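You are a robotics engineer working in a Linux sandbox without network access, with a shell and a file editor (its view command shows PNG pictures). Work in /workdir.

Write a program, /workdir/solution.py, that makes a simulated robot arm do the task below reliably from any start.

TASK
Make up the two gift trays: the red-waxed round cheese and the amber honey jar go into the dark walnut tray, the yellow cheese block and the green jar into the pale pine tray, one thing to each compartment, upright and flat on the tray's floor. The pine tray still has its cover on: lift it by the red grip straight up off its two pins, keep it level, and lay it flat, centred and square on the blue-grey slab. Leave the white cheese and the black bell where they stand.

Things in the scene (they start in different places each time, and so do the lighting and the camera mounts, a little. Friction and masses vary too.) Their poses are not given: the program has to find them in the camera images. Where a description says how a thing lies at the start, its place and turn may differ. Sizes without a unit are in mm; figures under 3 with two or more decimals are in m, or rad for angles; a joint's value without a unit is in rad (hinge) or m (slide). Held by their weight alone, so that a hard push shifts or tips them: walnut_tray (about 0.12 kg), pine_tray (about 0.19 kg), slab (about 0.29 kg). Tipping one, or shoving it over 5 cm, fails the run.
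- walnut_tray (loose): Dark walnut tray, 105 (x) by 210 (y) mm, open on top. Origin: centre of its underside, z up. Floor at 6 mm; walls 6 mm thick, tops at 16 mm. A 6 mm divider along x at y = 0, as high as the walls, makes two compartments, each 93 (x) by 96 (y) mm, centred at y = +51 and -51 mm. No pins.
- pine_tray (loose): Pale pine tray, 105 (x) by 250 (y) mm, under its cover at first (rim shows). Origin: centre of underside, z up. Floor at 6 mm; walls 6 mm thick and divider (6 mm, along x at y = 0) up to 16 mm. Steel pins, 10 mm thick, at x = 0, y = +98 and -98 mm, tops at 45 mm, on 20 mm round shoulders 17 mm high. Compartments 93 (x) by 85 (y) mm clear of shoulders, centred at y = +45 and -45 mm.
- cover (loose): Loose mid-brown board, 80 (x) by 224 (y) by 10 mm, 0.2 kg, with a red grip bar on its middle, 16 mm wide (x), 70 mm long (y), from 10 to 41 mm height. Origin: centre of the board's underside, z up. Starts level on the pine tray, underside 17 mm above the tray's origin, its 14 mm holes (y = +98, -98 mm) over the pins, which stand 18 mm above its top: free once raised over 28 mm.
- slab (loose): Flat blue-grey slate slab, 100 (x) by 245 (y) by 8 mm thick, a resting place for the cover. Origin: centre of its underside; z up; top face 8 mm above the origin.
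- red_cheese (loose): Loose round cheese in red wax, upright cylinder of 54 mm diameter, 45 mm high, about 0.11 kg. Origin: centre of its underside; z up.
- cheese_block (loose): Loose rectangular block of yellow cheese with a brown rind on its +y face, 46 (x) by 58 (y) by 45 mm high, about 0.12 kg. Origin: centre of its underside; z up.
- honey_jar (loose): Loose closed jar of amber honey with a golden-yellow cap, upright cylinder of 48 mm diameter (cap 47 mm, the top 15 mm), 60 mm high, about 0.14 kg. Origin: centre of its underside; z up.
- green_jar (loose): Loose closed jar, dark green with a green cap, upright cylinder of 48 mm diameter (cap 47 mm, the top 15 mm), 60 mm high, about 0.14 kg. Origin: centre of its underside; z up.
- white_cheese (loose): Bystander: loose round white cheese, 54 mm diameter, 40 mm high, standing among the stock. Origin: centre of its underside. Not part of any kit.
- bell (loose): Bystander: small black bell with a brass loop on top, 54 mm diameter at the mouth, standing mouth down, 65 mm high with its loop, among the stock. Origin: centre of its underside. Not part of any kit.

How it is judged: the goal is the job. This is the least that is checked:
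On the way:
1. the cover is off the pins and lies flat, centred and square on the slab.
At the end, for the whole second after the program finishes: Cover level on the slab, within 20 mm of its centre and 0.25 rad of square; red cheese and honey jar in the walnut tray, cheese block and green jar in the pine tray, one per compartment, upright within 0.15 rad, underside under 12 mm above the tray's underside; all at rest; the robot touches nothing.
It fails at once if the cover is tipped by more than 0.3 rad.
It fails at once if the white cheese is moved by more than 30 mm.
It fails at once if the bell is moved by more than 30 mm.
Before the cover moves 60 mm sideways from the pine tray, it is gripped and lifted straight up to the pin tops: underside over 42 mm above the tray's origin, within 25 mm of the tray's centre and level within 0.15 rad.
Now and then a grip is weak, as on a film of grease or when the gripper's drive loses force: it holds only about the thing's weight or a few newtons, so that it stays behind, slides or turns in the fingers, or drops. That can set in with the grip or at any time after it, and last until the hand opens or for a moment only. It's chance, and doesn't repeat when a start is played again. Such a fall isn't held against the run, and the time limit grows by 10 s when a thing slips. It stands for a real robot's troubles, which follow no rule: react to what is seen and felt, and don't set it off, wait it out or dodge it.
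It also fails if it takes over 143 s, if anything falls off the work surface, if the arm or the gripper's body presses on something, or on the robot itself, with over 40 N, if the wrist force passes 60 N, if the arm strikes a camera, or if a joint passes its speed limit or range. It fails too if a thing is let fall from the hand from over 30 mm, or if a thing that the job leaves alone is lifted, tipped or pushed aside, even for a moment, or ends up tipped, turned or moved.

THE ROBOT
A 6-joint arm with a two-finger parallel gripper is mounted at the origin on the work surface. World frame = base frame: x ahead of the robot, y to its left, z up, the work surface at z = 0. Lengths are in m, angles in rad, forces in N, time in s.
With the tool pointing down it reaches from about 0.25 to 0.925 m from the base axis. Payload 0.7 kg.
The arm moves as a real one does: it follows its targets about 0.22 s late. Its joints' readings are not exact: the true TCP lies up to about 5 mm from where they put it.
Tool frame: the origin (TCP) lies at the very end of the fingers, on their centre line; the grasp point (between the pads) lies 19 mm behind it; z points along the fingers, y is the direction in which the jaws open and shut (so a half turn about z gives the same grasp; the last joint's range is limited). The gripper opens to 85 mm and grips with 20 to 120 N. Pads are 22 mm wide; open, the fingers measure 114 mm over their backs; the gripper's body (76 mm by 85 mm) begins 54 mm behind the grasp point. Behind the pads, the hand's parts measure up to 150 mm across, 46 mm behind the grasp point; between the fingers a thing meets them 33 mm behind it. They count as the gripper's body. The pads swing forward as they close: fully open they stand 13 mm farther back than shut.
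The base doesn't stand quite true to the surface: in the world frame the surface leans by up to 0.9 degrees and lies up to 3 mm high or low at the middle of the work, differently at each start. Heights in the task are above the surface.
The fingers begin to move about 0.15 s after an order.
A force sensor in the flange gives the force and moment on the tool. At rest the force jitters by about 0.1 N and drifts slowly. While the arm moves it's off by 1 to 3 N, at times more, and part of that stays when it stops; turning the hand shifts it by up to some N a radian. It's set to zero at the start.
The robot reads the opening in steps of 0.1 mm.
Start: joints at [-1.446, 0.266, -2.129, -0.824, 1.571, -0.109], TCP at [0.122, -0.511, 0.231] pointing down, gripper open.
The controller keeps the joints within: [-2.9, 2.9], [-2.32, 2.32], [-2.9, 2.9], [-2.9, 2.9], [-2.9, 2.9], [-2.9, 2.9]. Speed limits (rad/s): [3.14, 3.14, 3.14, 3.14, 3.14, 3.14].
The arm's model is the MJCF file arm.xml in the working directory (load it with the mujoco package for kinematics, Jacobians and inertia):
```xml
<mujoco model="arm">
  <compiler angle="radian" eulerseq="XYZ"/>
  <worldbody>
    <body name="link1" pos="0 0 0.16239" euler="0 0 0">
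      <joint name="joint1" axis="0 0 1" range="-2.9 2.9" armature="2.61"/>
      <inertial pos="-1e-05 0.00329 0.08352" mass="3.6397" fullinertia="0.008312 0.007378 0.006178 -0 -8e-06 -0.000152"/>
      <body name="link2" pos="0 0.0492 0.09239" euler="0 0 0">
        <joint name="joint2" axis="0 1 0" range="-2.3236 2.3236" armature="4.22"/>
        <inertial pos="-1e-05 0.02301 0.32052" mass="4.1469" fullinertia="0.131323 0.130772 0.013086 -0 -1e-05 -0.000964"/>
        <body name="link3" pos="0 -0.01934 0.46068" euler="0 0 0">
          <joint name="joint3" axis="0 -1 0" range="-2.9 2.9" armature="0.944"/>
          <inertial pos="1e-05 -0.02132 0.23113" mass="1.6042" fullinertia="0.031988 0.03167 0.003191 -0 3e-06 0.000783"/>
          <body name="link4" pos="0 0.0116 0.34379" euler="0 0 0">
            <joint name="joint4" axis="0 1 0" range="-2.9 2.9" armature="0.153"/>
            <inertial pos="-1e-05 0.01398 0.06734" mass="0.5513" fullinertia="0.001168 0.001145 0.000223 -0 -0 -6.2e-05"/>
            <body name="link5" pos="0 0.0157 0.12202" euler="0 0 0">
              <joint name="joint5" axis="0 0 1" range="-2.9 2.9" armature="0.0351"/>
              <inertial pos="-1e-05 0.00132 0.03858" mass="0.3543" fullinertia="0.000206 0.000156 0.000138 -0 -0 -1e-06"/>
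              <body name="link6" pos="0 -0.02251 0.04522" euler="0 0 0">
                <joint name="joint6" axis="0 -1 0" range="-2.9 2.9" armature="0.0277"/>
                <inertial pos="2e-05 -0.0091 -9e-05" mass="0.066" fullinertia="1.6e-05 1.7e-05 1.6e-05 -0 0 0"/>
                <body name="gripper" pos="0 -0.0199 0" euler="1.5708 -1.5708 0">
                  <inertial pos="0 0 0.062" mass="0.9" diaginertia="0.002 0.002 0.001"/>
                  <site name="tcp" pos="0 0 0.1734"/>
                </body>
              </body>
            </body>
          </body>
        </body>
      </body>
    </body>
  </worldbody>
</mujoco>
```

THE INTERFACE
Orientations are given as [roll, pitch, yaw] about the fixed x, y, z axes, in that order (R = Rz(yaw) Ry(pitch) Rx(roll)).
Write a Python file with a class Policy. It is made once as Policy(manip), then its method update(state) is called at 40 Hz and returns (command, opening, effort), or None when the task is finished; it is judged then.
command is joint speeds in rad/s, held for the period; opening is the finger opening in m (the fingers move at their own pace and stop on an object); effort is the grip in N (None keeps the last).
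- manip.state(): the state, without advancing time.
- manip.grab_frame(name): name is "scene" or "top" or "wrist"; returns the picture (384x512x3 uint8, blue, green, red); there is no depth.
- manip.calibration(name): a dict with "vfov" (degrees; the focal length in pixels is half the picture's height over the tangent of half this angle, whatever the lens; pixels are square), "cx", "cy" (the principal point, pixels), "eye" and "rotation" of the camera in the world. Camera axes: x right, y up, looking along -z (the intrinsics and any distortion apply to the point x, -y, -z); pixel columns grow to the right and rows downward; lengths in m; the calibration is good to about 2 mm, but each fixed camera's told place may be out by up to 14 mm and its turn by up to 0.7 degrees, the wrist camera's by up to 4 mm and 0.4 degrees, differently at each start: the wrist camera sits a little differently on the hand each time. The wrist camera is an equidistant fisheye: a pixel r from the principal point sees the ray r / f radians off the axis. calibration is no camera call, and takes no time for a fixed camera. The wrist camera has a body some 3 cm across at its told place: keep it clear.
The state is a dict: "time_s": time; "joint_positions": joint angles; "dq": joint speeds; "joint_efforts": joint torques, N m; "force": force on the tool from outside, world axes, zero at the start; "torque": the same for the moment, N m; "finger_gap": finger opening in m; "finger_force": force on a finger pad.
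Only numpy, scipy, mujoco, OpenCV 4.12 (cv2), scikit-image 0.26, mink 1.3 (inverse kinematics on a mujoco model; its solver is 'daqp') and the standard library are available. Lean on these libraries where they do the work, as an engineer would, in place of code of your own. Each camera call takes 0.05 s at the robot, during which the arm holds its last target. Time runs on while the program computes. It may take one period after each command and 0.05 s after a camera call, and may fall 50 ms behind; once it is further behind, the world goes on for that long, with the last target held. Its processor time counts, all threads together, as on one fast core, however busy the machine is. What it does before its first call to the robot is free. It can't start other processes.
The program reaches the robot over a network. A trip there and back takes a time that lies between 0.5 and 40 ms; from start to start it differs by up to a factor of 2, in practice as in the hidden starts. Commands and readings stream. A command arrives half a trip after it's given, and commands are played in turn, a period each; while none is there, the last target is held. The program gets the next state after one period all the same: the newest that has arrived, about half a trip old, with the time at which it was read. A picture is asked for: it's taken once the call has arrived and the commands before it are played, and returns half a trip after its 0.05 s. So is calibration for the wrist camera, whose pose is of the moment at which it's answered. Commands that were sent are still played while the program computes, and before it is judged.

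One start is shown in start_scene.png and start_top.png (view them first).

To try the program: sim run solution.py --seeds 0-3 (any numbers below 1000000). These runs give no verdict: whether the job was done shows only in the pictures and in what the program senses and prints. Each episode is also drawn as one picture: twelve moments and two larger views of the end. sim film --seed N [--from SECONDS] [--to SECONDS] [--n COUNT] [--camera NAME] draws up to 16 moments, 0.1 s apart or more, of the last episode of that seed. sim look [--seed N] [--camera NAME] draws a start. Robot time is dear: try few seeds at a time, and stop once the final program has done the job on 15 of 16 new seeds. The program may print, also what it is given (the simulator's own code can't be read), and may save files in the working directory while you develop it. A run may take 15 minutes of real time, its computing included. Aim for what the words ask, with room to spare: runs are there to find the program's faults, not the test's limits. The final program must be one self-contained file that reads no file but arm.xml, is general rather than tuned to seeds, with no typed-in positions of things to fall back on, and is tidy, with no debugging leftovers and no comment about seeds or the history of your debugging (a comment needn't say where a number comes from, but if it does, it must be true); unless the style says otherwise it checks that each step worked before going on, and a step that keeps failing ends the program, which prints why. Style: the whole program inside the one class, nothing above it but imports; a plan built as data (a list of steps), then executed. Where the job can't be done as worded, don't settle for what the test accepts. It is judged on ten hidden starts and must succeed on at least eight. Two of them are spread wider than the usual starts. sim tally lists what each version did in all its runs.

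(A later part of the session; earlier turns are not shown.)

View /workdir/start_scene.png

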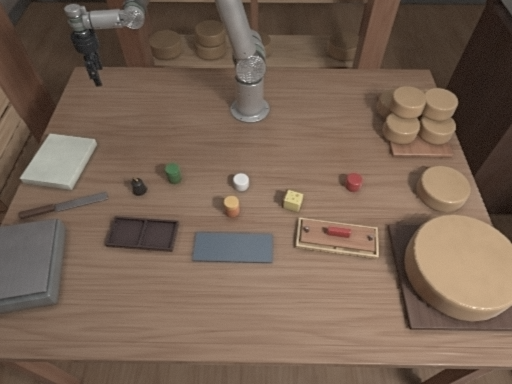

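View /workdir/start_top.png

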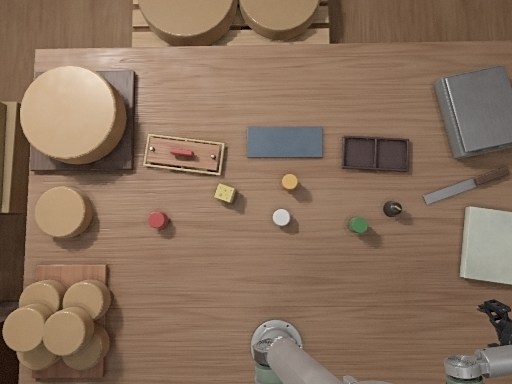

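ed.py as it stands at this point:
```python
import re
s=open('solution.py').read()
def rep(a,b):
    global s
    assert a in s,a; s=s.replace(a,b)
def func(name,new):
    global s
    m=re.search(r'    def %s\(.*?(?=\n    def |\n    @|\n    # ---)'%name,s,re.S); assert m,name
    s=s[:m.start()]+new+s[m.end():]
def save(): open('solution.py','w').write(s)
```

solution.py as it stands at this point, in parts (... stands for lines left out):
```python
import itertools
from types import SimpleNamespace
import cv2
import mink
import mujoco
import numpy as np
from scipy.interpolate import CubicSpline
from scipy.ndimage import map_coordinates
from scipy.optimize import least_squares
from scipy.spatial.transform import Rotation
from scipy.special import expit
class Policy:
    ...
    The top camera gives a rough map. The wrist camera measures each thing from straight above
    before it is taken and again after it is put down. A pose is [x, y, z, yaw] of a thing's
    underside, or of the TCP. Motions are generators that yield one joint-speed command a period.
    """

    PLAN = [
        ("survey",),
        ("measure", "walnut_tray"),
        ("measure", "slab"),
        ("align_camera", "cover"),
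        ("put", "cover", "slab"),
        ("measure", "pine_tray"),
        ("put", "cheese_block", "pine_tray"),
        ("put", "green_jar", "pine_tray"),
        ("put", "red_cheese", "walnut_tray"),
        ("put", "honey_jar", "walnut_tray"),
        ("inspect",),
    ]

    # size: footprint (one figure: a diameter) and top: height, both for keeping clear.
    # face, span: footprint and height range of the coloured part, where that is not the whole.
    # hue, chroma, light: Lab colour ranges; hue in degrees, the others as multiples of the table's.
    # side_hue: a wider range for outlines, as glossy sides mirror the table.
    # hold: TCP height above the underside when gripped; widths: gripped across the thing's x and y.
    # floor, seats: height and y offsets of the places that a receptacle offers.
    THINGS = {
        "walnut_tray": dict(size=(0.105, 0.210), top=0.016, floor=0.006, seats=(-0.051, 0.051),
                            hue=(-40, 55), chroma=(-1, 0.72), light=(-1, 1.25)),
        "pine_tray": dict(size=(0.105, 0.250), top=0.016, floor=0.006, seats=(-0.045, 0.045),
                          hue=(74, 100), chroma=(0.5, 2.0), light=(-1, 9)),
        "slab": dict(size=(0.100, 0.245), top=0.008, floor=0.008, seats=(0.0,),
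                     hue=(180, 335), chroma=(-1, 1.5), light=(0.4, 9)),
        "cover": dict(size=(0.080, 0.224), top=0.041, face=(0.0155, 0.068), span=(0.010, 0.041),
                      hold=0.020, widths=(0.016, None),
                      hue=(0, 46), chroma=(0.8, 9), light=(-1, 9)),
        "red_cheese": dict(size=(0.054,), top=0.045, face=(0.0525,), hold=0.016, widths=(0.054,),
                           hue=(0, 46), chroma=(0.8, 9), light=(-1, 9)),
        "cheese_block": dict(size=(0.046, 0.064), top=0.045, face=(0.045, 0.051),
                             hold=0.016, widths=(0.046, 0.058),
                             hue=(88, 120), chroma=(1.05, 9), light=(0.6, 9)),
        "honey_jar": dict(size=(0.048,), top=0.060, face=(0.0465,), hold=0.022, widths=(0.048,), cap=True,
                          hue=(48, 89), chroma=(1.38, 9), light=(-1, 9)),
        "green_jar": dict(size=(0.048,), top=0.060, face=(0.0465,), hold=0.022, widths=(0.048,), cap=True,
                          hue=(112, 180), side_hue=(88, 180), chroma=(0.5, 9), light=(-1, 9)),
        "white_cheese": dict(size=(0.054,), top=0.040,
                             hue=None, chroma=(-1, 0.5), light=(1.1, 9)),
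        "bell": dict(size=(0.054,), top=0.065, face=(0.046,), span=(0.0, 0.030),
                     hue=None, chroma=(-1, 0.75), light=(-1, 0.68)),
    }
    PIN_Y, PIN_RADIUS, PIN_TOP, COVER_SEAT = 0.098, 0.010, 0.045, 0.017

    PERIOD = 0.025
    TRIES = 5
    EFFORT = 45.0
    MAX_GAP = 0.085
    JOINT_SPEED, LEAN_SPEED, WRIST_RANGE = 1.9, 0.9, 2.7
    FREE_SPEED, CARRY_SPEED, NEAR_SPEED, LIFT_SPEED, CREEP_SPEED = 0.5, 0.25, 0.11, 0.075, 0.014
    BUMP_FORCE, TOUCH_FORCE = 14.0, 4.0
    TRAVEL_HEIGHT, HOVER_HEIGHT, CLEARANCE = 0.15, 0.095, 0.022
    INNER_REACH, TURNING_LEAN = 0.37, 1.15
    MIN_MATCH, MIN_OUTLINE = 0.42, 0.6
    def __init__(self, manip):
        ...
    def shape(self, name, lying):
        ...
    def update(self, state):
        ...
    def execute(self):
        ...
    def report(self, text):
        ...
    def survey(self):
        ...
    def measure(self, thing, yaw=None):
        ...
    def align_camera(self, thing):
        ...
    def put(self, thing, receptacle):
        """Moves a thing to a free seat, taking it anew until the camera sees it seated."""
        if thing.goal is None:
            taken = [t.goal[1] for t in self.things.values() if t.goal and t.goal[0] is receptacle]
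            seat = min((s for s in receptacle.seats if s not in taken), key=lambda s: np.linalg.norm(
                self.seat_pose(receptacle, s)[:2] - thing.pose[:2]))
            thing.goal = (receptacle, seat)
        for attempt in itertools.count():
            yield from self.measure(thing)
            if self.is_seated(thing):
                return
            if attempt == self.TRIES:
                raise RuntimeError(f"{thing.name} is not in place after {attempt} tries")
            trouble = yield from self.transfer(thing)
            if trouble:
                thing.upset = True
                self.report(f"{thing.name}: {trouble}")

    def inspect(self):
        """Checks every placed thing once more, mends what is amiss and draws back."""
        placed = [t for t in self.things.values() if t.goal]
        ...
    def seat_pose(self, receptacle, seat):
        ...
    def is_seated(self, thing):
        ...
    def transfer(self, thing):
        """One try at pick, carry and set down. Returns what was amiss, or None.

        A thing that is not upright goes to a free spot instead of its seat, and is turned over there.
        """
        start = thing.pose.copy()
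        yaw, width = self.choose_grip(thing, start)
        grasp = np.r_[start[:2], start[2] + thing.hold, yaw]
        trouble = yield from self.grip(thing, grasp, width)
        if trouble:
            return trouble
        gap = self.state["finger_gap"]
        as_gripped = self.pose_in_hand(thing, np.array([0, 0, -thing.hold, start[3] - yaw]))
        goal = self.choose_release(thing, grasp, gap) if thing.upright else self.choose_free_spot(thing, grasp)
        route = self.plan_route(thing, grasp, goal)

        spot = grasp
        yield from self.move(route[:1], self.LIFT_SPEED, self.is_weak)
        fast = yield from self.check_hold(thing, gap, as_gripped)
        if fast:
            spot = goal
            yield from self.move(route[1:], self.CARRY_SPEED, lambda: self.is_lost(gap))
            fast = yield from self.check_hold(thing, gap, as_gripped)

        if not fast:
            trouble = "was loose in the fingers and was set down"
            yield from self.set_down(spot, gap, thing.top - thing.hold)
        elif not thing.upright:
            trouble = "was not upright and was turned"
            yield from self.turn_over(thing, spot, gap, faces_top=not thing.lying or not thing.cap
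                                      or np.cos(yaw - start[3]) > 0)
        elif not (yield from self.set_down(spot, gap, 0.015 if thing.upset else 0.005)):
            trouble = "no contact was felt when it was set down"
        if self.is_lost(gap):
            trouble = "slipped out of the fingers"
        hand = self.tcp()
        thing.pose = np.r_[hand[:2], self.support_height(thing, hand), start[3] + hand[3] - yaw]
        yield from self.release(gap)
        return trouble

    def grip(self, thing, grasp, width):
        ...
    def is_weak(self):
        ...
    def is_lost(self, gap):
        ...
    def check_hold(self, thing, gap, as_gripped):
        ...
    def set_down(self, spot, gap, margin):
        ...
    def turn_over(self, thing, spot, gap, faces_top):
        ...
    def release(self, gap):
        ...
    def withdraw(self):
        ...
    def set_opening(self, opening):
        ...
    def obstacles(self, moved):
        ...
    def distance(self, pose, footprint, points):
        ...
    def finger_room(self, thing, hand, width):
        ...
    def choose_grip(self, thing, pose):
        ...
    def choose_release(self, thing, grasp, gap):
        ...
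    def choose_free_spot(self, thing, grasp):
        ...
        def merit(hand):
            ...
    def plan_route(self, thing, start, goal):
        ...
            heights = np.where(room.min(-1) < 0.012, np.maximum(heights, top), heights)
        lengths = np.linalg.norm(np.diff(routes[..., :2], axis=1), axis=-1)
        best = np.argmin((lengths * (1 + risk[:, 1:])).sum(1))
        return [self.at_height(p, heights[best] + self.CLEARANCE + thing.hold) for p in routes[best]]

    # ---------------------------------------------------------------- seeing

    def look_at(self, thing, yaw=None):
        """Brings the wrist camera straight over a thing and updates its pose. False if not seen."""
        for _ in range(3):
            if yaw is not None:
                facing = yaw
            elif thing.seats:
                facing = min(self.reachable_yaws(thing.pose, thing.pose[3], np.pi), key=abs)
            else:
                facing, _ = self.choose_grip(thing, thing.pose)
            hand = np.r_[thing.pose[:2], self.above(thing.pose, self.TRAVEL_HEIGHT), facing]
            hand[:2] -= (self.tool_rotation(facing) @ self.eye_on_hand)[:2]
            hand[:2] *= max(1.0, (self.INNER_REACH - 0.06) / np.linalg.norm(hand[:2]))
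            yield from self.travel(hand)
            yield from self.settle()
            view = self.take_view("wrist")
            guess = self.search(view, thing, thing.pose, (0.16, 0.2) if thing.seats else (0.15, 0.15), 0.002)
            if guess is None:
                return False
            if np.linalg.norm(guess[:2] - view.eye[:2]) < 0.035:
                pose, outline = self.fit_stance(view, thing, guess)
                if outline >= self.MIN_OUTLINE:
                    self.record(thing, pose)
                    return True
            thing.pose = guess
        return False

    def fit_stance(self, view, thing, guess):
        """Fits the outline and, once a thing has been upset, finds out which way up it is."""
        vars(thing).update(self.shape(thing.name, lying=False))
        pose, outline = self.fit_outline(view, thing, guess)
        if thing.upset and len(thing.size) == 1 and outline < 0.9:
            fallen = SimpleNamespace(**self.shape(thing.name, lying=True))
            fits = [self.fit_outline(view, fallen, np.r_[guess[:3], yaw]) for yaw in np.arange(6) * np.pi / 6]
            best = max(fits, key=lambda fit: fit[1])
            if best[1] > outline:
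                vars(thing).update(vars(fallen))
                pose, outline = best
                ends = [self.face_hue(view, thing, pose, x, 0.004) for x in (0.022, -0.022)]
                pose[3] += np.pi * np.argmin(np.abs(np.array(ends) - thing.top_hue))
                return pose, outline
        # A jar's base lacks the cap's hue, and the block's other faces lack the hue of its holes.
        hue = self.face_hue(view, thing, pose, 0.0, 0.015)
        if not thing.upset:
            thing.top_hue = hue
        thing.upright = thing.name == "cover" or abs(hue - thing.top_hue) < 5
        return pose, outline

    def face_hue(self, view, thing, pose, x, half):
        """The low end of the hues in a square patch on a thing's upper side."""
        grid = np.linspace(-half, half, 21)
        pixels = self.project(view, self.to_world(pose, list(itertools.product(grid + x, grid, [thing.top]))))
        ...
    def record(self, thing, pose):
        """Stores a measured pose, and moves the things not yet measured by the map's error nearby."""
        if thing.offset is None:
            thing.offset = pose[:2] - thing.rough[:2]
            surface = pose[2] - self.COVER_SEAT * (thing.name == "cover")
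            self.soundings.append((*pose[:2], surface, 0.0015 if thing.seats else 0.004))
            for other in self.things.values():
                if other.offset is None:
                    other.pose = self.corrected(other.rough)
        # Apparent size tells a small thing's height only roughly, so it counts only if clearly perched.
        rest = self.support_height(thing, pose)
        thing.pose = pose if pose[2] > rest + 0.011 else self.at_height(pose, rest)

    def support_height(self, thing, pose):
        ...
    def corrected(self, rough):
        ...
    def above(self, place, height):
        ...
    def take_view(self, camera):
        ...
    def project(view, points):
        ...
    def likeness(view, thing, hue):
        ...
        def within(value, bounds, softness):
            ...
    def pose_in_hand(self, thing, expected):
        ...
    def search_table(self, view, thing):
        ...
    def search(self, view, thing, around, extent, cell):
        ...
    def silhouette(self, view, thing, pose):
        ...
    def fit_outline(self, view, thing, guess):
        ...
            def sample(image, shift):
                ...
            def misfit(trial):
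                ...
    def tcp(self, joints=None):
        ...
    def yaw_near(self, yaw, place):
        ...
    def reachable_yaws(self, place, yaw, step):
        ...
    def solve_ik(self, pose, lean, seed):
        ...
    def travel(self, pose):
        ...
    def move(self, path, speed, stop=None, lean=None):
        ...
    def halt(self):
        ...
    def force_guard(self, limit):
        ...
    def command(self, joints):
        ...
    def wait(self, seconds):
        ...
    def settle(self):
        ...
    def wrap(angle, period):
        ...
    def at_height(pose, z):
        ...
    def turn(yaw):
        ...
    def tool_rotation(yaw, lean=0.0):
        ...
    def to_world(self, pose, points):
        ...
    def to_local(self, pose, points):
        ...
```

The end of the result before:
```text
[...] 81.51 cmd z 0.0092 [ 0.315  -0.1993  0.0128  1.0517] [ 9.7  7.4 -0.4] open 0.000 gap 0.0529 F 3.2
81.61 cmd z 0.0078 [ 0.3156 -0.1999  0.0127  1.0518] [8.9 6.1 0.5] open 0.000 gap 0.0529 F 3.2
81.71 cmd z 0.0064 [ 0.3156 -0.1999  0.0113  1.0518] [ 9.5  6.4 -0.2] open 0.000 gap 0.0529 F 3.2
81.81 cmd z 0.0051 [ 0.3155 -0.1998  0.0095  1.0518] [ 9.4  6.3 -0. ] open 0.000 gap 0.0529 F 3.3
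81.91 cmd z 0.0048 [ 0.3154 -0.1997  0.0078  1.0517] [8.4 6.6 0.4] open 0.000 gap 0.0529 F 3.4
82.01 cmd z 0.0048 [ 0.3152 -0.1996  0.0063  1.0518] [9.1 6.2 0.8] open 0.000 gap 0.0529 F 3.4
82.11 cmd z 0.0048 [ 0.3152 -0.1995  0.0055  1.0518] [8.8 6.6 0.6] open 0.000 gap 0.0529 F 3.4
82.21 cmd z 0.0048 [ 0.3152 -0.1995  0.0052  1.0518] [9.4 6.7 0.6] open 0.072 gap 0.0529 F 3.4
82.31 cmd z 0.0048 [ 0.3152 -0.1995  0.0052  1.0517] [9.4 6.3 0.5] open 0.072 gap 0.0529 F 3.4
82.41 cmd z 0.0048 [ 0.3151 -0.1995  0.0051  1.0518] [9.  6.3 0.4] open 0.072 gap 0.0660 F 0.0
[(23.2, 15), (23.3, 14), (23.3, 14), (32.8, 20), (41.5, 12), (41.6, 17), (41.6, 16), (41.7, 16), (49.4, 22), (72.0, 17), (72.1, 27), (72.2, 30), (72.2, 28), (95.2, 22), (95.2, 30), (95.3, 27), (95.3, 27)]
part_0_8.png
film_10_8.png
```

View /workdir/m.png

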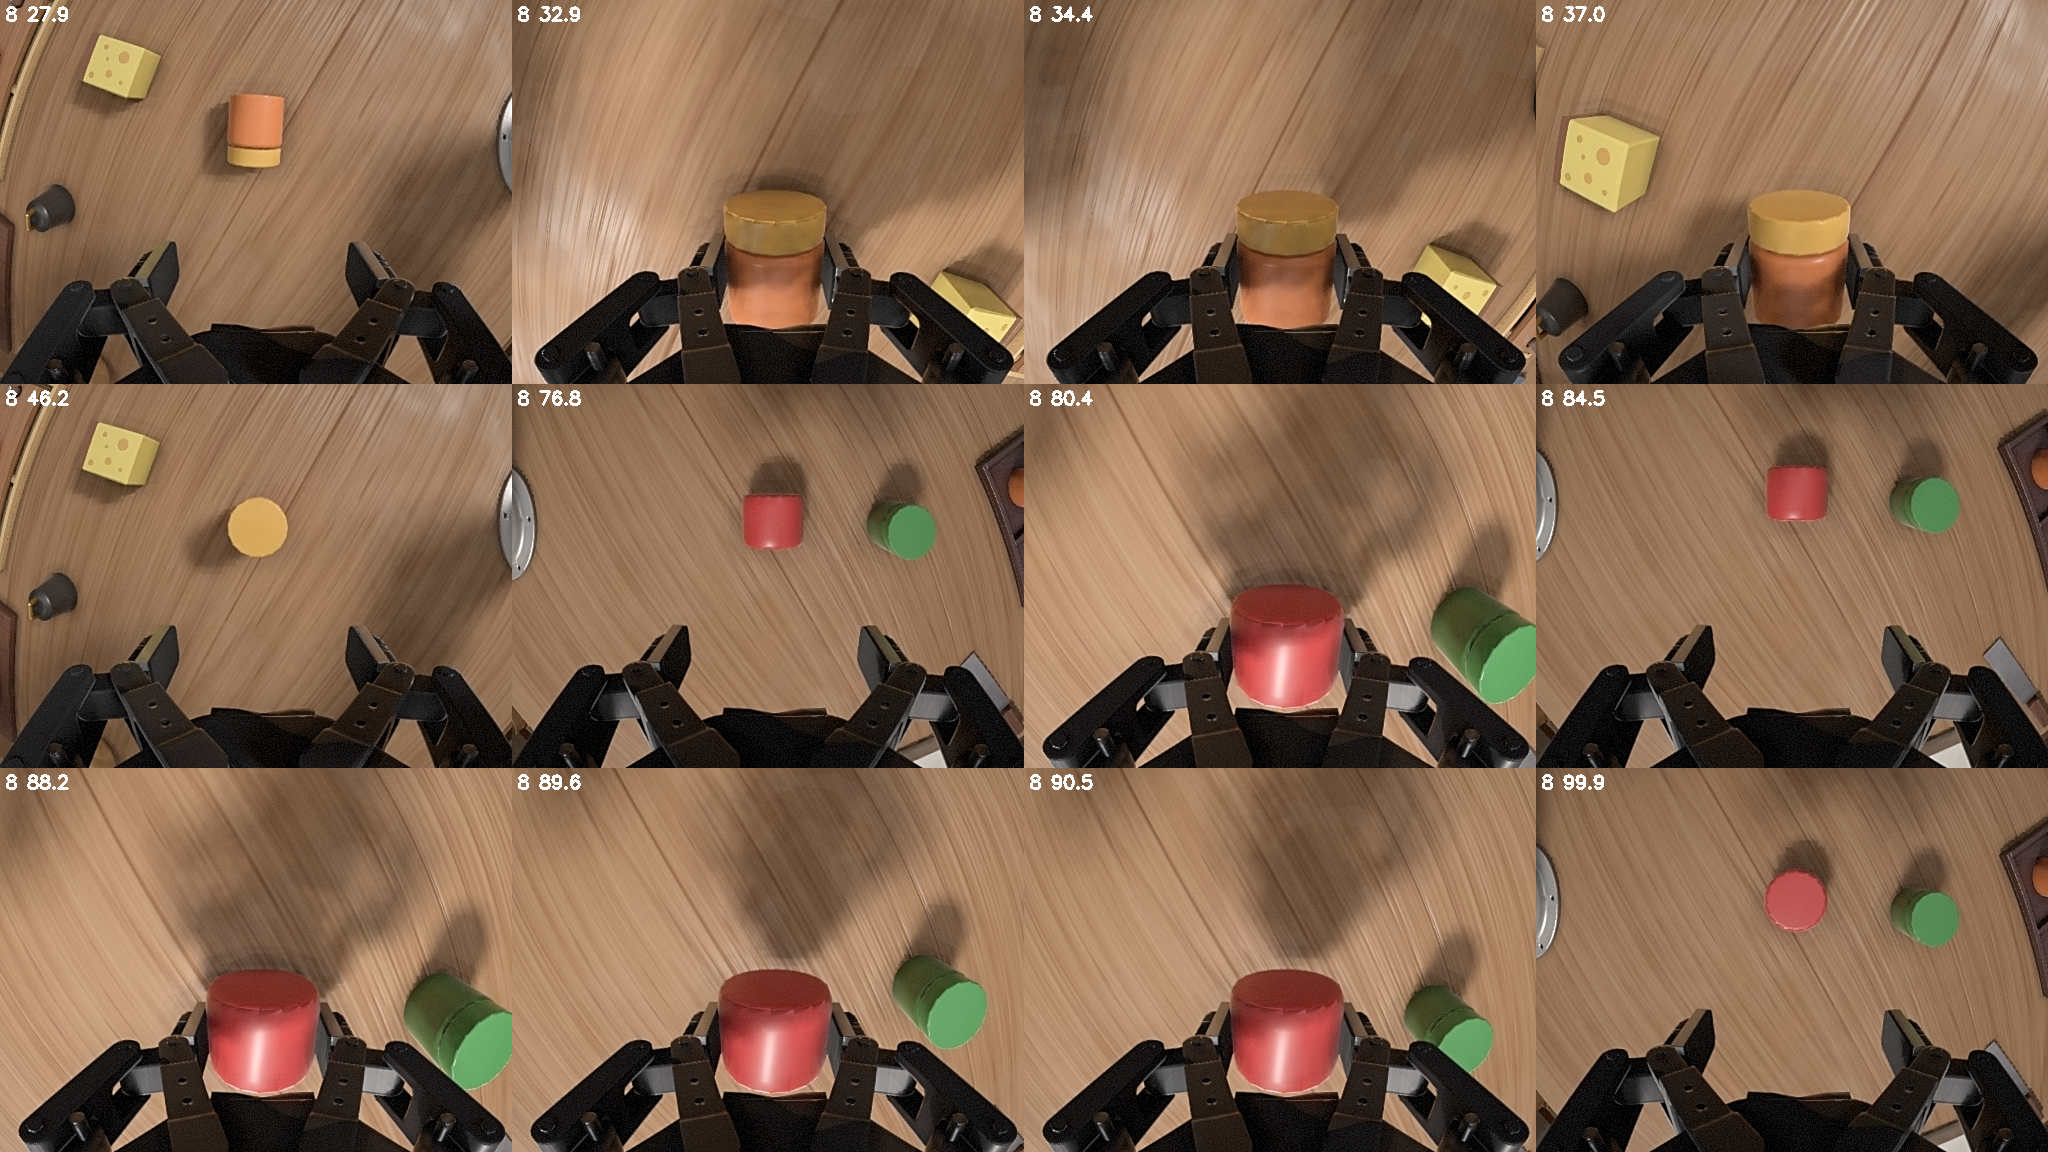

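```bash
cd /workdir; python3 - <<'E'
from ed import *
rep("cap=True","marked=True"); rep("cap=False","marked=False"); rep("thing.cap","thing.marked")
rep("widths=(0.046, 0.058),","widths=(0.046, 0.058), marked=True,")
rep("    # floor, seats:","    # marked: the top face has a hue of its own (a jar's cap, the block's holes).\n    # floor, seats:")
rep("""        ("put", "red_cheese",""","""        ("measure", "walnut_tray"),
        ("put", "red_cheese",""")
rep("""        yield from self.move(route[:1], self.LIFT_SPEED, self.is_weak)
        fast = yield from self.check_hold(thing, gap, as_gripped)
""","""        faltered = yield from self.move(route[:1], self.LIFT_SPEED, self.is_weak)
        fast = (yield from self.check_hold(thing, gap, as_gripped)) and not faltered
""")
rep("""            if trouble:
                thing.upset = True
                self.report(f"{thing.name}: {trouble}")
""","""            if trouble:
                self.report(f"{thing.name}: {trouble}")
            if trouble == self.SLIPPED and thing.name != "cover":
                for tray in (self.things["pine_tray"], self.things["walnut_tray"]):
                    if self.distance(tray.pose, tray.size, thing.pose) < 0.08:
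                        yield from self.look_at(tray)
""")
rep('''            trouble = "slipped out of the fingers"
''','''            trouble = self.SLIPPED
        thing.upset = thing.upset or not fast or trouble == self.SLIPPED
''')
rep("    PERIOD = 0.025\n",'    SLIPPED = "slipped out of the fingers"\n\n    PERIOD = 0.025\n')
func('look_at','''    def look_at(self, thing, yaw=None):
        """Brings the wrist camera straight over a thing and updates its pose. False if not seen."""
        guess = thing.pose
        for _ in range(3):
            if yaw is not None:
                facing = yaw
            elif thing.seats:
                facing = min(self.reachable_yaws(guess, guess[3], np.pi), key=abs)
            else:
                facing, _ = self.choose_grip(thing, guess)
            hand = np.r_[guess[:2], self.above(guess, self.TRAVEL_HEIGHT), facing]
            hand[:2] -= (self.tool_rotation(facing) @ self.eye_on_hand)[:2]
            hand[:2] *= max(1.0, (self.INNER_REACH - 0.06) / np.linalg.norm(hand[:2]))
            yield from self.travel(hand)
            yield from self.settle()
            view = self.take_view("wrist")
            guess = self.search(view, thing, guess, (0.16, 0.2) if thing.seats else (0.15, 0.15), 0.002)
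            if guess is None:
                return False
            if np.linalg.norm(guess[:2] - view.eye[:2]) < 0.035:
                pose, outline = self.fit_stance(view, thing, guess)
                if outline >= self.MIN_OUTLINE:
                    self.record(thing, pose)
                    return True
        return False
''')
func('fit_stance','''    def fit_stance(self, view, thing, guess):
        """Fits the outline and finds out which way up the thing is. Returns as fit_outline does."""
        vars(thing).update(self.shape(thing.name, lying=False))
        pose, outline = self.fit_outline(view, thing, guess)
        if len(thing.size) == 1 and outline < 0.85:
            fallen = SimpleNamespace(**self.shape(thing.name, lying=True))
            fits = [self.fit_outline(view, fallen, np.r_[guess[:3], yaw]) for yaw in np.arange(6) * np.pi / 6]
            best = max(fits, key=lambda fit: fit[1])
            if best[1] > outline:
                vars(thing).update(vars(fallen))
                pose, outline = best
                # Both jars' caps have a higher hue than their bodies.
                pose[3] += np.pi * np.argmax([self.face_hue(view, thing, pose, x, 0.004) for x in (0.022, -0.022)])
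        if thing.marked and not thing.lying:
            hue = self.face_hue(view, thing, pose, 0.0, 0.015)
            if not thing.upset:
                thing.top_hue = hue
            thing.upright = thing.top_hue is None or abs(hue - thing.top_hue) < 5
        return pose, outline
''')
rep("""        # Apparent size tells""","""        if thing.seats:
            pose[3] = thing.pose[3] + self.wrap(pose[3] - thing.pose[3], np.pi)
        # Apparent size tells""")
save()
E
cat solution.py
```

```text
import itertools
from types import SimpleNamespace

import cv2
import mink
import mujoco
import numpy as np
from scipy.interpolate import CubicSpline
from scipy.ndimage import map_coordinates
from scipy.optimize import least_squares
from scipy.spatial.transform import Rotation
from scipy.special import expit


class Policy:
    """Uncovers the pine tray and fills both gift trays.

    The top camera gives a rough map. The wrist camera measures each thing from straight above
    before it is taken and again after it is put down. A pose is [x, y, z, yaw] of a thing's
    underside, or of the TCP. Motions are generators that yield one joint-speed command a period.
    """

    PLAN = [
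        ("survey",),
        ("measure", "walnut_tray"),
        ("measure", "slab"),
        ("align_camera", "cover"),
        ("put", "cover", "slab"),
        ("measure", "pine_tray"),
        ("put", "cheese_block", "pine_tray"),
        ("put", "green_jar", "pine_tray"),
        ("measure", "walnut_tray"),
        ("put", "red_cheese", "walnut_tray"),
        ("put", "honey_jar", "walnut_tray"),
        ("inspect",),
    ]

    # size: footprint (one figure: a diameter) and top: height, both for keeping clear.
    # face, span: footprint and height range of the coloured part, where that is not the whole.
    # hue, chroma, light: Lab colour ranges; hue in degrees, the others as multiples of the table's.
    # side_hue: a wider range for outlines, as glossy sides mirror the table.
    # hold: TCP height above the underside when gripped; widths: gripped across the thing's x and y.
    # marked: the top face has a hue of its own (a jar's cap, the block's holes).
    # floor, seats: height and y offsets of the places that a receptacle offers.
    THINGS = {
        "walnut_tray": dict(size=(0.105, 0.210), top=0.016, floor=0.006, seats=(-0.051, 0.051),
                            hue=(-40, 55), chroma=(-1, 0.72), light=(-1, 1.25)),
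        "pine_tray": dict(size=(0.105, 0.250), top=0.016, floor=0.006, seats=(-0.045, 0.045),
                          hue=(74, 100), chroma=(0.5, 2.0), light=(-1, 9)),
        "slab": dict(size=(0.100, 0.245), top=0.008, floor=0.008, seats=(0.0,),
                     hue=(180, 335), chroma=(-1, 1.5), light=(0.4, 9)),
        "cover": dict(size=(0.080, 0.224), top=0.041, face=(0.0155, 0.068), span=(0.010, 0.041),
                      hold=0.020, widths=(0.016, None),
                      hue=(0, 46), chroma=(0.8, 9), light=(-1, 9)),
        "red_cheese": dict(size=(0.054,), top=0.045, face=(0.0525,), hold=0.016, widths=(0.054,),
                           hue=(0, 46), chroma=(0.8, 9), light=(-1, 9)),
        "cheese_block": dict(size=(0.046, 0.064), top=0.045, face=(0.045, 0.051),
                             hold=0.016, widths=(0.046, 0.058), marked=True,
                             hue=(88, 120), chroma=(1.05, 9), light=(0.6, 9)),
        "honey_jar": dict(size=(0.048,), top=0.060, face=(0.0465,), hold=0.022, widths=(0.048,), marked=True,
                          hue=(48, 89), chroma=(1.38, 9), light=(-1, 9)),
        "green_jar": dict(size=(0.048,), top=0.060, face=(0.0465,), hold=0.022, widths=(0.048,), marked=True,
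                          hue=(112, 180), side_hue=(88, 180), chroma=(0.5, 9), light=(-1, 9)),
        "white_cheese": dict(size=(0.054,), top=0.040,
                             hue=None, chroma=(-1, 0.5), light=(1.1, 9)),
        "bell": dict(size=(0.054,), top=0.065, face=(0.046,), span=(0.0, 0.030),
                     hue=None, chroma=(-1, 0.75), light=(-1, 0.68)),
    }
    PIN_Y, PIN_RADIUS, PIN_TOP, COVER_SEAT = 0.098, 0.010, 0.045, 0.017

    SLIPPED = "slipped out of the fingers"

    PERIOD = 0.025
    TRIES = 5
    EFFORT = 45.0
    MAX_GAP = 0.085
    JOINT_SPEED, LEAN_SPEED, WRIST_RANGE = 1.9, 0.9, 2.7
    FREE_SPEED, CARRY_SPEED, NEAR_SPEED, LIFT_SPEED, CREEP_SPEED = 0.5, 0.25, 0.11, 0.075, 0.014
    BUMP_FORCE, TOUCH_FORCE = 14.0, 4.0
    TRAVEL_HEIGHT, HOVER_HEIGHT, CLEARANCE = 0.15, 0.095, 0.022
    INNER_REACH, TURNING_LEAN = 0.37, 1.15
    MIN_MATCH, MIN_OUTLINE = 0.42, 0.6

    def __init__(self, manip):
        self.model = mujoco.MjModel.from_xml_path("arm.xml")
        self.arm = mink.Configuration(self.model)
        self.tcp_task = mink.FrameTask("tcp", "site", position_cost=1.0, orientation_cost=0.3)
        self.limits = [mink.ConfigurationLimit(self.model, min_distance_from_limits=0.04)]
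        self.things = {}
        for name in self.THINGS:
            self.things[name] = SimpleNamespace(
                name=name, pose=None, rough=None, offset=None, goal=None, top_hue=None, upset=False,
                **self.shape(name, lying=False))
        self.manip = manip
        self.state = manip.state()
        self.joints = np.array(self.state["joint_positions"], float)
        self.home = self.tcp()
        self.opening = self.MAX_GAP
        eye = manip.calibration("wrist")["eye"]
        self.eye_on_hand = (eye - self.home[:3]) @ self.tool_rotation(self.home[3])
        self.eye_shift = np.zeros(3)
        self.soundings = []
        self.lean = 0.0
        self.program = self.execute()

    def shape(self, name, lying):
        """A thing's figures as it stands or, for a round one, as it lies with its top towards its x."""
        spec = self.THINGS[name]
        shape = dict(face=spec["size"], span=(0.0, spec["top"]), seats=(), hold=None, marked=False,
                     side_hue=spec["hue"], lying=lying, upright=not lying)
        shape.update(spec)
        if lying:
            length, width = spec["top"], spec["size"][0]
            shape.update(size=(length, width), face=(length, width), top=width, span=(0.0, width),
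                         hold=width / 2 - 0.012, widths=(None, width))
        return shape

    def update(self, state):
        self.state = state
        speeds = next(self.program, None)
        return None if speeds is None else (speeds, self.opening, self.EFFORT)

    def execute(self):
        for action, *names in self.PLAN:
            try:
                yield from getattr(self, action)(*(self.things[name] for name in names))
            except RuntimeError as reason:
                self.report(f"stopped at '{' '.join([action, *names])}': {reason}")
                return
        self.report("finished: the cover is on the slab and both trays are made up")

    def report(self, text):
        print(f"[{self.state['time_s']:5.1f} s] {text}")

    # ---------------------------------------------------------------- steps of the plan

    def survey(self):
        """Maps everything roughly with the top camera."""
        for _ in range(self.TRIES):
            view = self.take_view("top")
            missing = []
            for thing in self.things.values():
                if thing.name != "pine_tray":
                    thing.pose = thing.rough = self.search_table(view, thing)
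                    if thing.pose is None:
                        missing.append(thing.name)
            if not missing:
                pine = self.things["pine_tray"]
                pine.pose = pine.rough = self.things["cover"].rough.copy()
                return
            yield from self.wait(0.2)
        raise RuntimeError(f"the top camera does not show {', '.join(missing)}")

    def measure(self, thing, yaw=None):
        """Measures a thing with the wrist camera, asking the top camera if it has gone astray."""
        if (yield from self.look_at(thing, yaw)):
            return
        self.report(f"{thing.name} is not seen where it was expected; searching")
        yield from self.travel(self.home)
        yield from self.settle()
        rough = self.search_table(self.take_view("top"), thing)
        if rough is not None:
            thing.pose = self.corrected(rough)
            if (yield from self.look_at(thing, yaw)):
                return
        raise RuntimeError(f"{thing.name} is not to be found, or not in a stance that is known")

    def align_camera(self, thing):
        """Finds the wrist camera's sideways mounting error from two views half a turn apart."""
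        yaws = self.reachable_yaws(thing.pose, thing.pose[3] + np.pi / 2, np.pi)[:2]
        seen = []
        for yaw in yaws:
            yield from self.measure(thing, yaw)
            seen.append(thing.pose[:3].copy())
        shift = self.tool_rotation(yaws[1]).T @ (seen[0] - seen[1]) / 2
        if np.hypot(*shift[:2]) > 0.012:
            raise RuntimeError("two wrist views of the same thing disagree")
        self.eye_shift[:2] = shift[:2]

    def put(self, thing, receptacle):
        """Moves a thing to a free seat, taking it anew until the camera sees it seated."""
        if thing.goal is None:
            taken = [t.goal[1] for t in self.things.values() if t.goal and t.goal[0] is receptacle]
            seat = min((s for s in receptacle.seats if s not in taken), key=lambda s: np.linalg.norm(
                self.seat_pose(receptacle, s)[:2] - thing.pose[:2]))
            thing.goal = (receptacle, seat)
        for attempt in itertools.count():
            yield from self.measure(thing)
            if self.is_seated(thing):
                return
            if attempt == self.TRIES:
                raise RuntimeError(f"{thing.name} is not in place after {attempt} tries")
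            trouble = yield from self.transfer(thing)
            if trouble:
                self.report(f"{thing.name}: {trouble}")
            if trouble == self.SLIPPED and thing.name != "cover":
                for tray in (self.things["pine_tray"], self.things["walnut_tray"]):
                    if self.distance(tray.pose, tray.size, thing.pose) < 0.08:
                        yield from self.look_at(tray)

    def inspect(self):
        """Checks every placed thing once more, mends what is amiss and draws back."""
        placed = [t for t in self.things.values() if t.goal]
        while placed:
            here = self.tcp()
            thing = min(placed, key=lambda t: np.linalg.norm(t.pose[:2] - here[:2]))
            placed = [t for t in placed if t is not thing]
            yield from self.put(thing, thing.goal[0])
        yield from self.settle()

    # ---------------------------------------------------------------- handling

    def seat_pose(self, receptacle, seat):
        return np.r_[self.to_world(receptacle.pose, [0, seat, receptacle.floor]), receptacle.pose[3]]

    def is_seated(self, thing):
        seat = self.seat_pose(*thing.goal)
        error = self.to_local(seat, thing.pose[:3])
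        turn = self.wrap(thing.pose[3] - seat[3], np.pi)
        if thing.name == "cover":
            seated = np.hypot(*error[:2]) < 0.009 and abs(turn) < 0.1
        else:
            seated = np.abs(error[:2]).max() < 0.011
        seated = seated and thing.upright and abs(error[2]) < 0.009
        if seated:
            self.report(f"{thing.name} is in place, {np.hypot(*error[:2]) * 1000:.0f} mm off centre")
        return seated

    def transfer(self, thing):
        """One try at pick, carry and set down. Returns what was amiss, or None.

        A thing that is not upright goes to a free spot instead of its seat, and is turned over there.
        """
        start = thing.pose.copy()
        yaw, width = self.choose_grip(thing, start)
        grasp = np.r_[start[:2], start[2] + thing.hold, yaw]
        trouble = yield from self.grip(thing, grasp, width)
        if trouble:
            return trouble
        gap = self.state["finger_gap"]
        as_gripped = self.pose_in_hand(thing, np.array([0, 0, -thing.hold, start[3] - yaw]))
        goal = self.choose_release(thing, grasp, gap) if thing.upright else self.choose_free_spot(thing, grasp)
        route = self.plan_route(thing, grasp, goal)

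        spot = grasp
        faltered = yield from self.move(route[:1], self.LIFT_SPEED, self.is_weak)
        fast = (yield from self.check_hold(thing, gap, as_gripped)) and not faltered
        if fast:
            spot = goal
            yield from self.move(route[1:], self.CARRY_SPEED, lambda: self.is_lost(gap))
            fast = yield from self.check_hold(thing, gap, as_gripped)

        if not fast:
            trouble = "was loose in the fingers and was set down"
            yield from self.set_down(spot, gap, thing.top - thing.hold)
        elif not thing.upright:
            trouble = "was not upright and was turned"
            yield from self.turn_over(thing, spot, gap, faces_top=not thing.lying or not thing.marked
                                      or np.cos(yaw - start[3]) > 0)
        elif not (yield from self.set_down(spot, gap, 0.015 if thing.upset else 0.005)):
            trouble = "no contact was felt when it was set down"
        if self.is_lost(gap):
            trouble = self.SLIPPED
        thing.upset = thing.upset or not fast or trouble == self.SLIPPED
        hand = self.tcp()
        thing.pose = np.r_[hand[:2], self.support_height(thing, hand), start[3] + hand[3] - yaw]
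        yield from self.release(gap)
        return trouble

    def grip(self, thing, grasp, width):
        """Goes down on a thing and closes. If the grip is no good, lets go and returns why."""
        self.opening = min(self.MAX_GAP, width + 0.026)
        yield from self.move([self.at_height(grasp, self.above(grasp, self.HOVER_HEIGHT))], self.FREE_SPEED)
        yield from self.settle()
        if (yield from self.move([grasp], self.NEAR_SPEED, self.force_guard(self.BUMP_FORCE))):
            yield from self.withdraw()
            return "the fingers met something on the way down"
        yield from self.settle()
        yield from self.set_opening(0.0)
        gap, force = self.state["finger_gap"], self.state["finger_force"]
        if abs(gap - width) > 0.005 or self.is_weak():
            yield from self.release(max(gap, width))
            return f"poor grip, {gap * 1000:.0f} mm wide with {force:.0f} N"
        return None

    def is_weak(self):
        return self.state["finger_force"] < self.EFFORT / 4

    def is_lost(self, gap):
        return self.state["finger_gap"] < gap / 2

    def check_hold(self, thing, gap, as_gripped):
        """True if the grip is as it was and the thing lies in the same direction from the camera."""
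        yield from self.settle()
        if self.is_weak() or abs(self.state["finger_gap"] - gap) > 0.002:
            return False
        before, outline_before = as_gripped
        now, outline = self.pose_in_hand(thing, before)
        eye = self.eye_on_hand * [1, -1, -1] - [0, 0, np.mean(thing.span)]
        rays = [(p[:3] - eye) / np.linalg.norm(p[:3] - eye) for p in (before, now)]
        return np.linalg.norm(rays[0] - rays[1]) < 0.022 and outline > outline_before / 2.5

    def set_down(self, spot, gap, margin):
        """Lowers the held thing, creeping over the last margin. Returns whether it was felt to touch."""
        if self.is_lost(gap):
            return False
        bumped = self.force_guard(self.BUMP_FORCE / 2)
        height = min(spot[2] + margin, self.tcp()[2])
< truncated lines 309-497 >
... thing, pose):
        """Stores a measured pose, and moves the things not yet measured by the map's error nearby."""
        if thing.offset is None:
            thing.offset = pose[:2] - thing.rough[:2]
            surface = pose[2] - self.COVER_SEAT * (thing.name == "cover")
            self.soundings.append((*pose[:2], surface, 0.0015 if thing.seats else 0.004))
            for other in self.things.values():
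                if other.offset is None:
                    other.pose = self.corrected(other.rough)
        if thing.seats:
            pose[3] = thing.pose[3] + self.wrap(pose[3] - thing.pose[3], np.pi)
        # Apparent size tells a small thing's height only roughly, so it counts only if clearly perched.
        rest = self.support_height(thing, pose)
        thing.pose = pose if pose[2] > rest + 0.011 else self.at_height(pose, rest)

    def support_height(self, thing, pose):
        """World z of what a thing at this place would rest on."""
        for other in self.things.values():
            if other.seats and not thing.seats and self.distance(other.pose, other.size, pose) < 0:
                on_pins = thing.name == "cover" and other.name == "pine_tray"
                return self.above(pose, self.COVER_SEAT if on_pins else other.floor)
        return self.above(pose, 0.0)

    def corrected(self, rough):
        """A top-camera pose, corrected by the errors found at the measured things around it."""
        known = [t for t in self.things.values() if t.offset is not None]
        if not known:
            return rough
        weights = [1 / (np.sum((t.rough[:2] - rough[:2]) ** 2) + 1e-3) for t in known]
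        place = rough[:2] + np.average([t.offset for t in known], axis=0, weights=weights)
        return np.r_[place, self.above(place, 0.0), rough[3]]

    def above(self, place, height):
        """World z at a height over the surface, a nearly level plane fitted to the soundings."""
        if not self.soundings:
            return height
        x, y, z, doubt = np.transpose(self.soundings)
        rows = np.c_[x - place[0], y - place[1], np.ones_like(x)] / doubt[:, None]
        level = np.eye(2, 3) / 0.01
        return np.linalg.lstsq(np.r_[rows, level], np.r_[z / doubt, 0, 0], rcond=None)[0][2] + height

    def take_view(self, camera):
        picture = self.manip.grab_frame(camera)
        told = self.manip.calibration(camera)
        eye = np.array(told["eye"], float)
        if camera == "wrist":
            eye += self.tool_rotation(self.tcp()[3]) @ self.eye_shift
        lab = cv2.cvtColor(picture.astype(np.float32) / 255, cv2.COLOR_BGR2Lab)
        wood = np.median(lab[20:280:3, 80:-80:3], axis=(0, 1))
        smooth = cv2.GaussianBlur(lab, (0, 0), 0.8)
        tint = smooth[..., 1] + 1j * smooth[..., 2]
        return SimpleNamespace(
            lab=lab, hue=np.angle(tint, deg=True),
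            chroma=np.abs(tint) / np.hypot(*wood[1:]), light=smooth[..., 0] / wood[0],
            eye=eye, axes=Rotation.from_euler("xyz", told["rotation"]).as_matrix() * [1, -1, -1],
            focal=picture.shape[0] / 2 / np.tan(np.radians(told["vfov"]) / 2),
            centre=np.array([told["cx"], told["cy"]]), fisheye=camera == "wrist")

    @staticmethod
    def project(view, points):
        ray = (points - view.eye) @ view.axes
        if view.fisheye:
            side = np.linalg.norm(ray[..., :2], axis=-1, keepdims=True) + 1e-12
            return view.centre + view.focal * ray[..., :2] / side * np.arctan2(side, ray[..., 2:])
        return view.centre + view.focal * ray[..., :2] / ray[..., 2:]

    @staticmethod
    def likeness(view, thing, hue):
        """How well each pixel's colour suits a thing, from 0 to 1."""
        def within(value, bounds, softness):
            return expit((value - bounds[0]) / softness) * expit((bounds[1] - value) / softness)

        like = within(view.chroma, thing.chroma, 0.05) * within(view.light, thing.light, 0.04)
        if hue:
            middle = np.mean(hue)
            like *= within((view.hue - middle + 180) % 360 - 180 + middle, hue, 1.5)
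        return like.astype(np.float32)

    def pose_in_hand(self, thing, expected):
        """Measures the held thing. Its poses are relative to the hand; also returns the fit's share."""
        view = self.take_view("wrist")
        hand = self.tcp(self.state["joint_positions"])
        pose, outline = self.fit_outline(view, thing, np.r_[self.to_world(hand, expected[:3]), hand[3] + expected[3]])
        return np.r_[self.to_local(hand, pose[:3]), pose[3] - hand[3]], outline

    def search_table(self, view, thing):
        """Searches the table in front of the robot, as far as the arm reaches."""
        return self.search(view, thing, np.array([0.55, 0.0, 0.0]), (0.33, 0.66), 0.003)

    def search(self, view, thing, around, extent, cell):
        """Matches the coloured face against a bird's-eye map of the picture. Returns a pose or None."""
        xs, ys = (around[i] + np.arange(-extent[i], extent[i], cell) for i in (0, 1))
        level = around[2] + 0.2 * thing.span[0] + 0.8 * thing.span[1]
        grid = np.stack(np.broadcast_arrays(xs[:, None], ys, level), -1)
        pixels = self.project(view, grid).astype(np.float32)
        ground = cv2.remap(self.likeness(view, thing, thing.hue), pixels, None, cv2.INTER_LINEAR)
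        half = int((np.linalg.norm(thing.face) / 2 + 0.015) / cell)
        patch = np.moveaxis(np.mgrid[-half:half + 1, -half:half + 1], 0, -1) * cell
        best, best_pose = self.MIN_MATCH, None
        for yaw in np.arange(-np.pi / 2, np.pi / 2, np.pi / 30) if len(thing.face) == 2 else [0.0]:
            outside = self.distance(np.r_[0, 0, 0, yaw], thing.face, patch)
            face, ring = outside < 0, (outside > 0.003) & (outside < 0.015)
            match = cv2.filter2D(ground, -1, np.float32(face / face.sum() - ring / ring.sum()))
            i, j = np.unravel_index(match.argmax(), match.shape)
            if match[i, j] > best:
                best, best_pose = match[i, j], np.array([xs[i], ys[j], around[2], yaw])
        return best_pose

    def silhouette(self, view, thing, pose):
        """Evenly spaced points on the outline of the coloured part, in the thing's frame."""
        angles = np.linspace(0, 2 * np.pi, 48, endpoint=False)
        circle = np.c_[np.cos(angles), np.sin(angles)] * thing.face[-1] / 2
        ends = np.array([-0.5, 0.5])
        if thing.lying:
            corners = [(x, y, z + thing.top / 2) for y, z in circle for x in ends * (thing.face[0] - 0.002)]
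        elif len(thing.face) == 1:
            corners = [(x, y, z) for x, y in circle for z in thing.span]
        else:
            corners = list(itertools.product(ends * thing.face[0], ends * thing.face[1], thing.span))
        corners = np.array(corners)
        rays = self.to_world(pose, corners) - view.eye
        flat = (rays[:, :2] / -rays[:, 2:]).astype(np.float32)
        loop = cv2.convexHull(flat, returnPoints=False).ravel()
        loop = np.r_[loop, loop[0]]
        arc = np.r_[0, np.cumsum(np.linalg.norm(np.diff(flat[loop], axis=0), axis=1))]
        stations = np.linspace(0, arc[-1], 100, endpoint=False)
        return np.column_stack([np.interp(stations, arc, corners[loop, i]) for i in range(3)])

    def fit_outline(self, view, thing, guess):
        """Fits the silhouette to the picture's edges. Returns the pose and the share of it that fits."""
        like = self.likeness(view, thing, thing.side_hue)
        pose = guess.copy()
        for reach in (14, 8, 4, 3):
            points = self.silhouette(view, thing, pose)
            pixels = self.project(view, self.to_world(pose, points))
            tangent = np.roll(pixels, -1, 0) - np.roll(pixels, 1, 0)
            normal = tangent[:, ::-1] * [1, -1] / np.linalg.norm(tangent, axis=1, keepdims=True)
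            normal *= np.sign(np.sum(normal * (pixels - pixels.mean(0))))
            steps = np.arange(-reach, reach + 0.1, 0.25)

            def sample(image, shift):
                at = pixels[:, None] + (steps + shift)[:, None] * normal[:, None]
                return map_coordinates(image, [at[..., 1], at[..., 0]], order=1, mode="nearest")

            contrast = np.linalg.norm([sample(c, 1) - sample(c, -1) for c in np.moveaxis(view.lab, -1, 0)], axis=0)
            strength = contrast * np.maximum(sample(like, -4) - sample(like, 4), 0)
            edges = pixels + steps[strength.argmax(1), None] * normal
            found = strength.max(1) > 2

            def misfit(trial):
                gaps = np.sum((self.project(view, self.to_world(trial, points)) - edges) * normal, axis=1)
                return np.r_[gaps * found, (trial - guess) * [5, 5, 20, 1]]

            result = least_squares(misfit, pose, loss="soft_l1", x_scale=[1e-3, 1e-3, 3e-3, 0.02], max_nfev=12)
            pose = result.x
        return pose, np.mean(found & (np.abs(result.fun[:len(found)]) < 1.5))

    # ---------------------------------------------------------------- moving

    def tcp(self, joints=None):
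        """Pose of the hand at the given joint angles, by default the commanded ones."""
        self.arm.update(self.joints if joints is None else np.array(joints))
        frame = self.arm.get_transform_frame_to_world("tcp", "site").as_matrix()
        return np.r_[frame[:3, 3], self.yaw_near(np.arctan2(frame[0, 1], -frame[1, 1]), frame[:2, 3])]

    def yaw_near(self, yaw, place):
        """The same heading, counted from the direction in which the arm points."""
        bearing = np.arctan2(place[1], place[0]) - np.arcsin(0.055 / np.linalg.norm(place[:2]))
        return bearing + self.wrap(yaw - bearing, 2 * np.pi)

    def reachable_yaws(self, place, yaw, step):
        """The hand yaws, whole steps from a given one, that the last joint allows; nearest first."""
        middle = self.yaw_near(np.arctan2(place[1], place[0]), place)
        yaws = [self.yaw_near(yaw + k * step, place) for k in range(round(2 * np.pi / step))]
        now = self.tcp()[3]
        return sorted((y for y in yaws if abs(y - middle) < self.WRIST_RANGE), key=lambda y: abs(y - now))

    def solve_ik(self, pose, lean, seed):
        self.arm.update(seed)
        self.tcp_task.set_target(mink.SE3.from_rotation_and_translation(
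            mink.SO3.from_matrix(self.tool_rotation(pose[3], lean)), pose[:3]))
        for _ in range(20):
            self.arm.integrate_inplace(
                mink.solve_ik(self.arm, [self.tcp_task], 1.0, "daqp", damping=1e-6, limits=self.limits), 1.0)
            if np.linalg.norm(self.tcp_task.compute_error(self.arm)) < 1e-4:
                return self.arm.q
        raise RuntimeError(f"the pose {np.round(pose, 3)} is out of reach")

    def travel(self, pose):
        """Moves the empty hand above everything, swinging about the base."""
        here = self.tcp()
        if here[2] < self.above(here, self.HOVER_HEIGHT) - 0.005:
            yield from self.withdraw()
            here = self.tcp()
        self.opening = self.MAX_GAP
        ends = [np.r_[np.hypot(*p[:2]), np.arctan2(p[1], p[0]), p[2:]] for p in (here, pose)]
        path = [np.r_[r * np.cos(a), r * np.sin(a), z, yaw] for r, a, z, yaw in np.linspace(*ends, 12)[1:]]
        yield from self.move(path, self.FREE_SPEED)

    def move(self, path, speed, stop=None, lean=None):
        """Moves the TCP through poses, to a new lean if given. Halts and returns True once stop() holds."""
        poses, knots = [np.r_[self.tcp(), self.lean]], [self.joints]
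        if lean is not None:
            self.lean = lean
        for pose in path:
            pose = np.r_[pose, self.lean]
            change = np.abs(pose - poses[-1])
            pieces = int(max(np.linalg.norm(change[:3]) / 0.03, change[3] / 0.3, change[4] / 0.1)) + 1
            for between in np.linspace(poses[-1], pose, pieces + 1)[1:]:
                poses.append(between)
                knots.append(self.solve_ik(between[:4], between[4], knots[-1]))
        steps = np.abs(np.diff(poses, axis=0))
        spans = 1e-4 + np.max([np.linalg.norm(steps[:, :3], axis=1) / speed, steps[:, 4] / self.LEAN_SPEED,
                               np.abs(np.diff(knots, axis=0)).max(1) / self.JOINT_SPEED], axis=0)
        curve = CubicSpline(np.r_[0, np.cumsum(spans)], knots)
        ramp = np.hanning(int((0.15 + 0.7 * speed) / self.PERIOD) + 2)
        pace = np.convolve(np.ones(int(spans.sum() / self.PERIOD) + 1), ramp)
        for joints in curve(np.cumsum(pace) / pace.sum() * spans.sum()):
            if stop and stop():
                yield from self.halt()
                return True
            yield self.command(joints)
        if stop:
            for _ in range(round(0.2 / self.PERIOD)):
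                if stop():
                    yield from self.halt()
                    return True
                yield self.command(self.joints)
        return False

    def halt(self):
        """Takes the target back to where the arm is now, as the arm would otherwise run on to it."""
        reached = np.array(self.state["joint_positions"])
        count = int(np.abs(reached - self.joints).max() / (self.JOINT_SPEED / 2 * self.PERIOD)) + 1
        for joints in np.linspace(self.joints, reached, count + 1)[1:]:
            yield self.command(joints)

    def force_guard(self, limit):
        """A test for an upward force that has grown by the limit since now."""
        base = self.state["force"][2]
        return lambda: self.state["force"][2] - base > limit

    def command(self, joints):
        speeds = (joints - self.joints) / self.PERIOD
        self.joints = joints
        return speeds

    def wait(self, seconds):
        for _ in range(round(seconds / self.PERIOD)):
            yield self.command(self.joints)

    def settle(self):
        """Waits until the arm has caught up with its target and stands still."""
        for _ in range(round(1.0 / self.PERIOD)):
            yield self.command(self.joints)
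            lag = np.abs(self.state["joint_positions"] - self.joints).max()
            if lag < 0.003 and np.abs(self.state["dq"]).max() < 0.015:
                return

    # ---------------------------------------------------------------- geometry

    @staticmethod
    def wrap(angle, period):
        return (angle + period / 2) % period - period / 2

    @staticmethod
    def at_height(pose, z):
        return np.r_[pose[:2], z, pose[3]]

    @staticmethod
    def turn(yaw):
        c, s = np.cos(yaw), np.sin(yaw)
        return np.array([[c, -s, 0], [s, c, 0], [0, 0, 1]])

    @staticmethod
    def tool_rotation(yaw, lean=0.0):
        """The hand pointing down, then leaned about the jaws' axis so that the camera rises."""
        return Rotation.from_euler("ZXY", [yaw, np.pi, lean]).as_matrix()

    def to_world(self, pose, points):
        return np.asarray(points) @ self.turn(pose[3]).T + pose[:3]

    def to_local(self, pose, points):
        return (points - pose[:3]) @ self.turn(pose[3])
```

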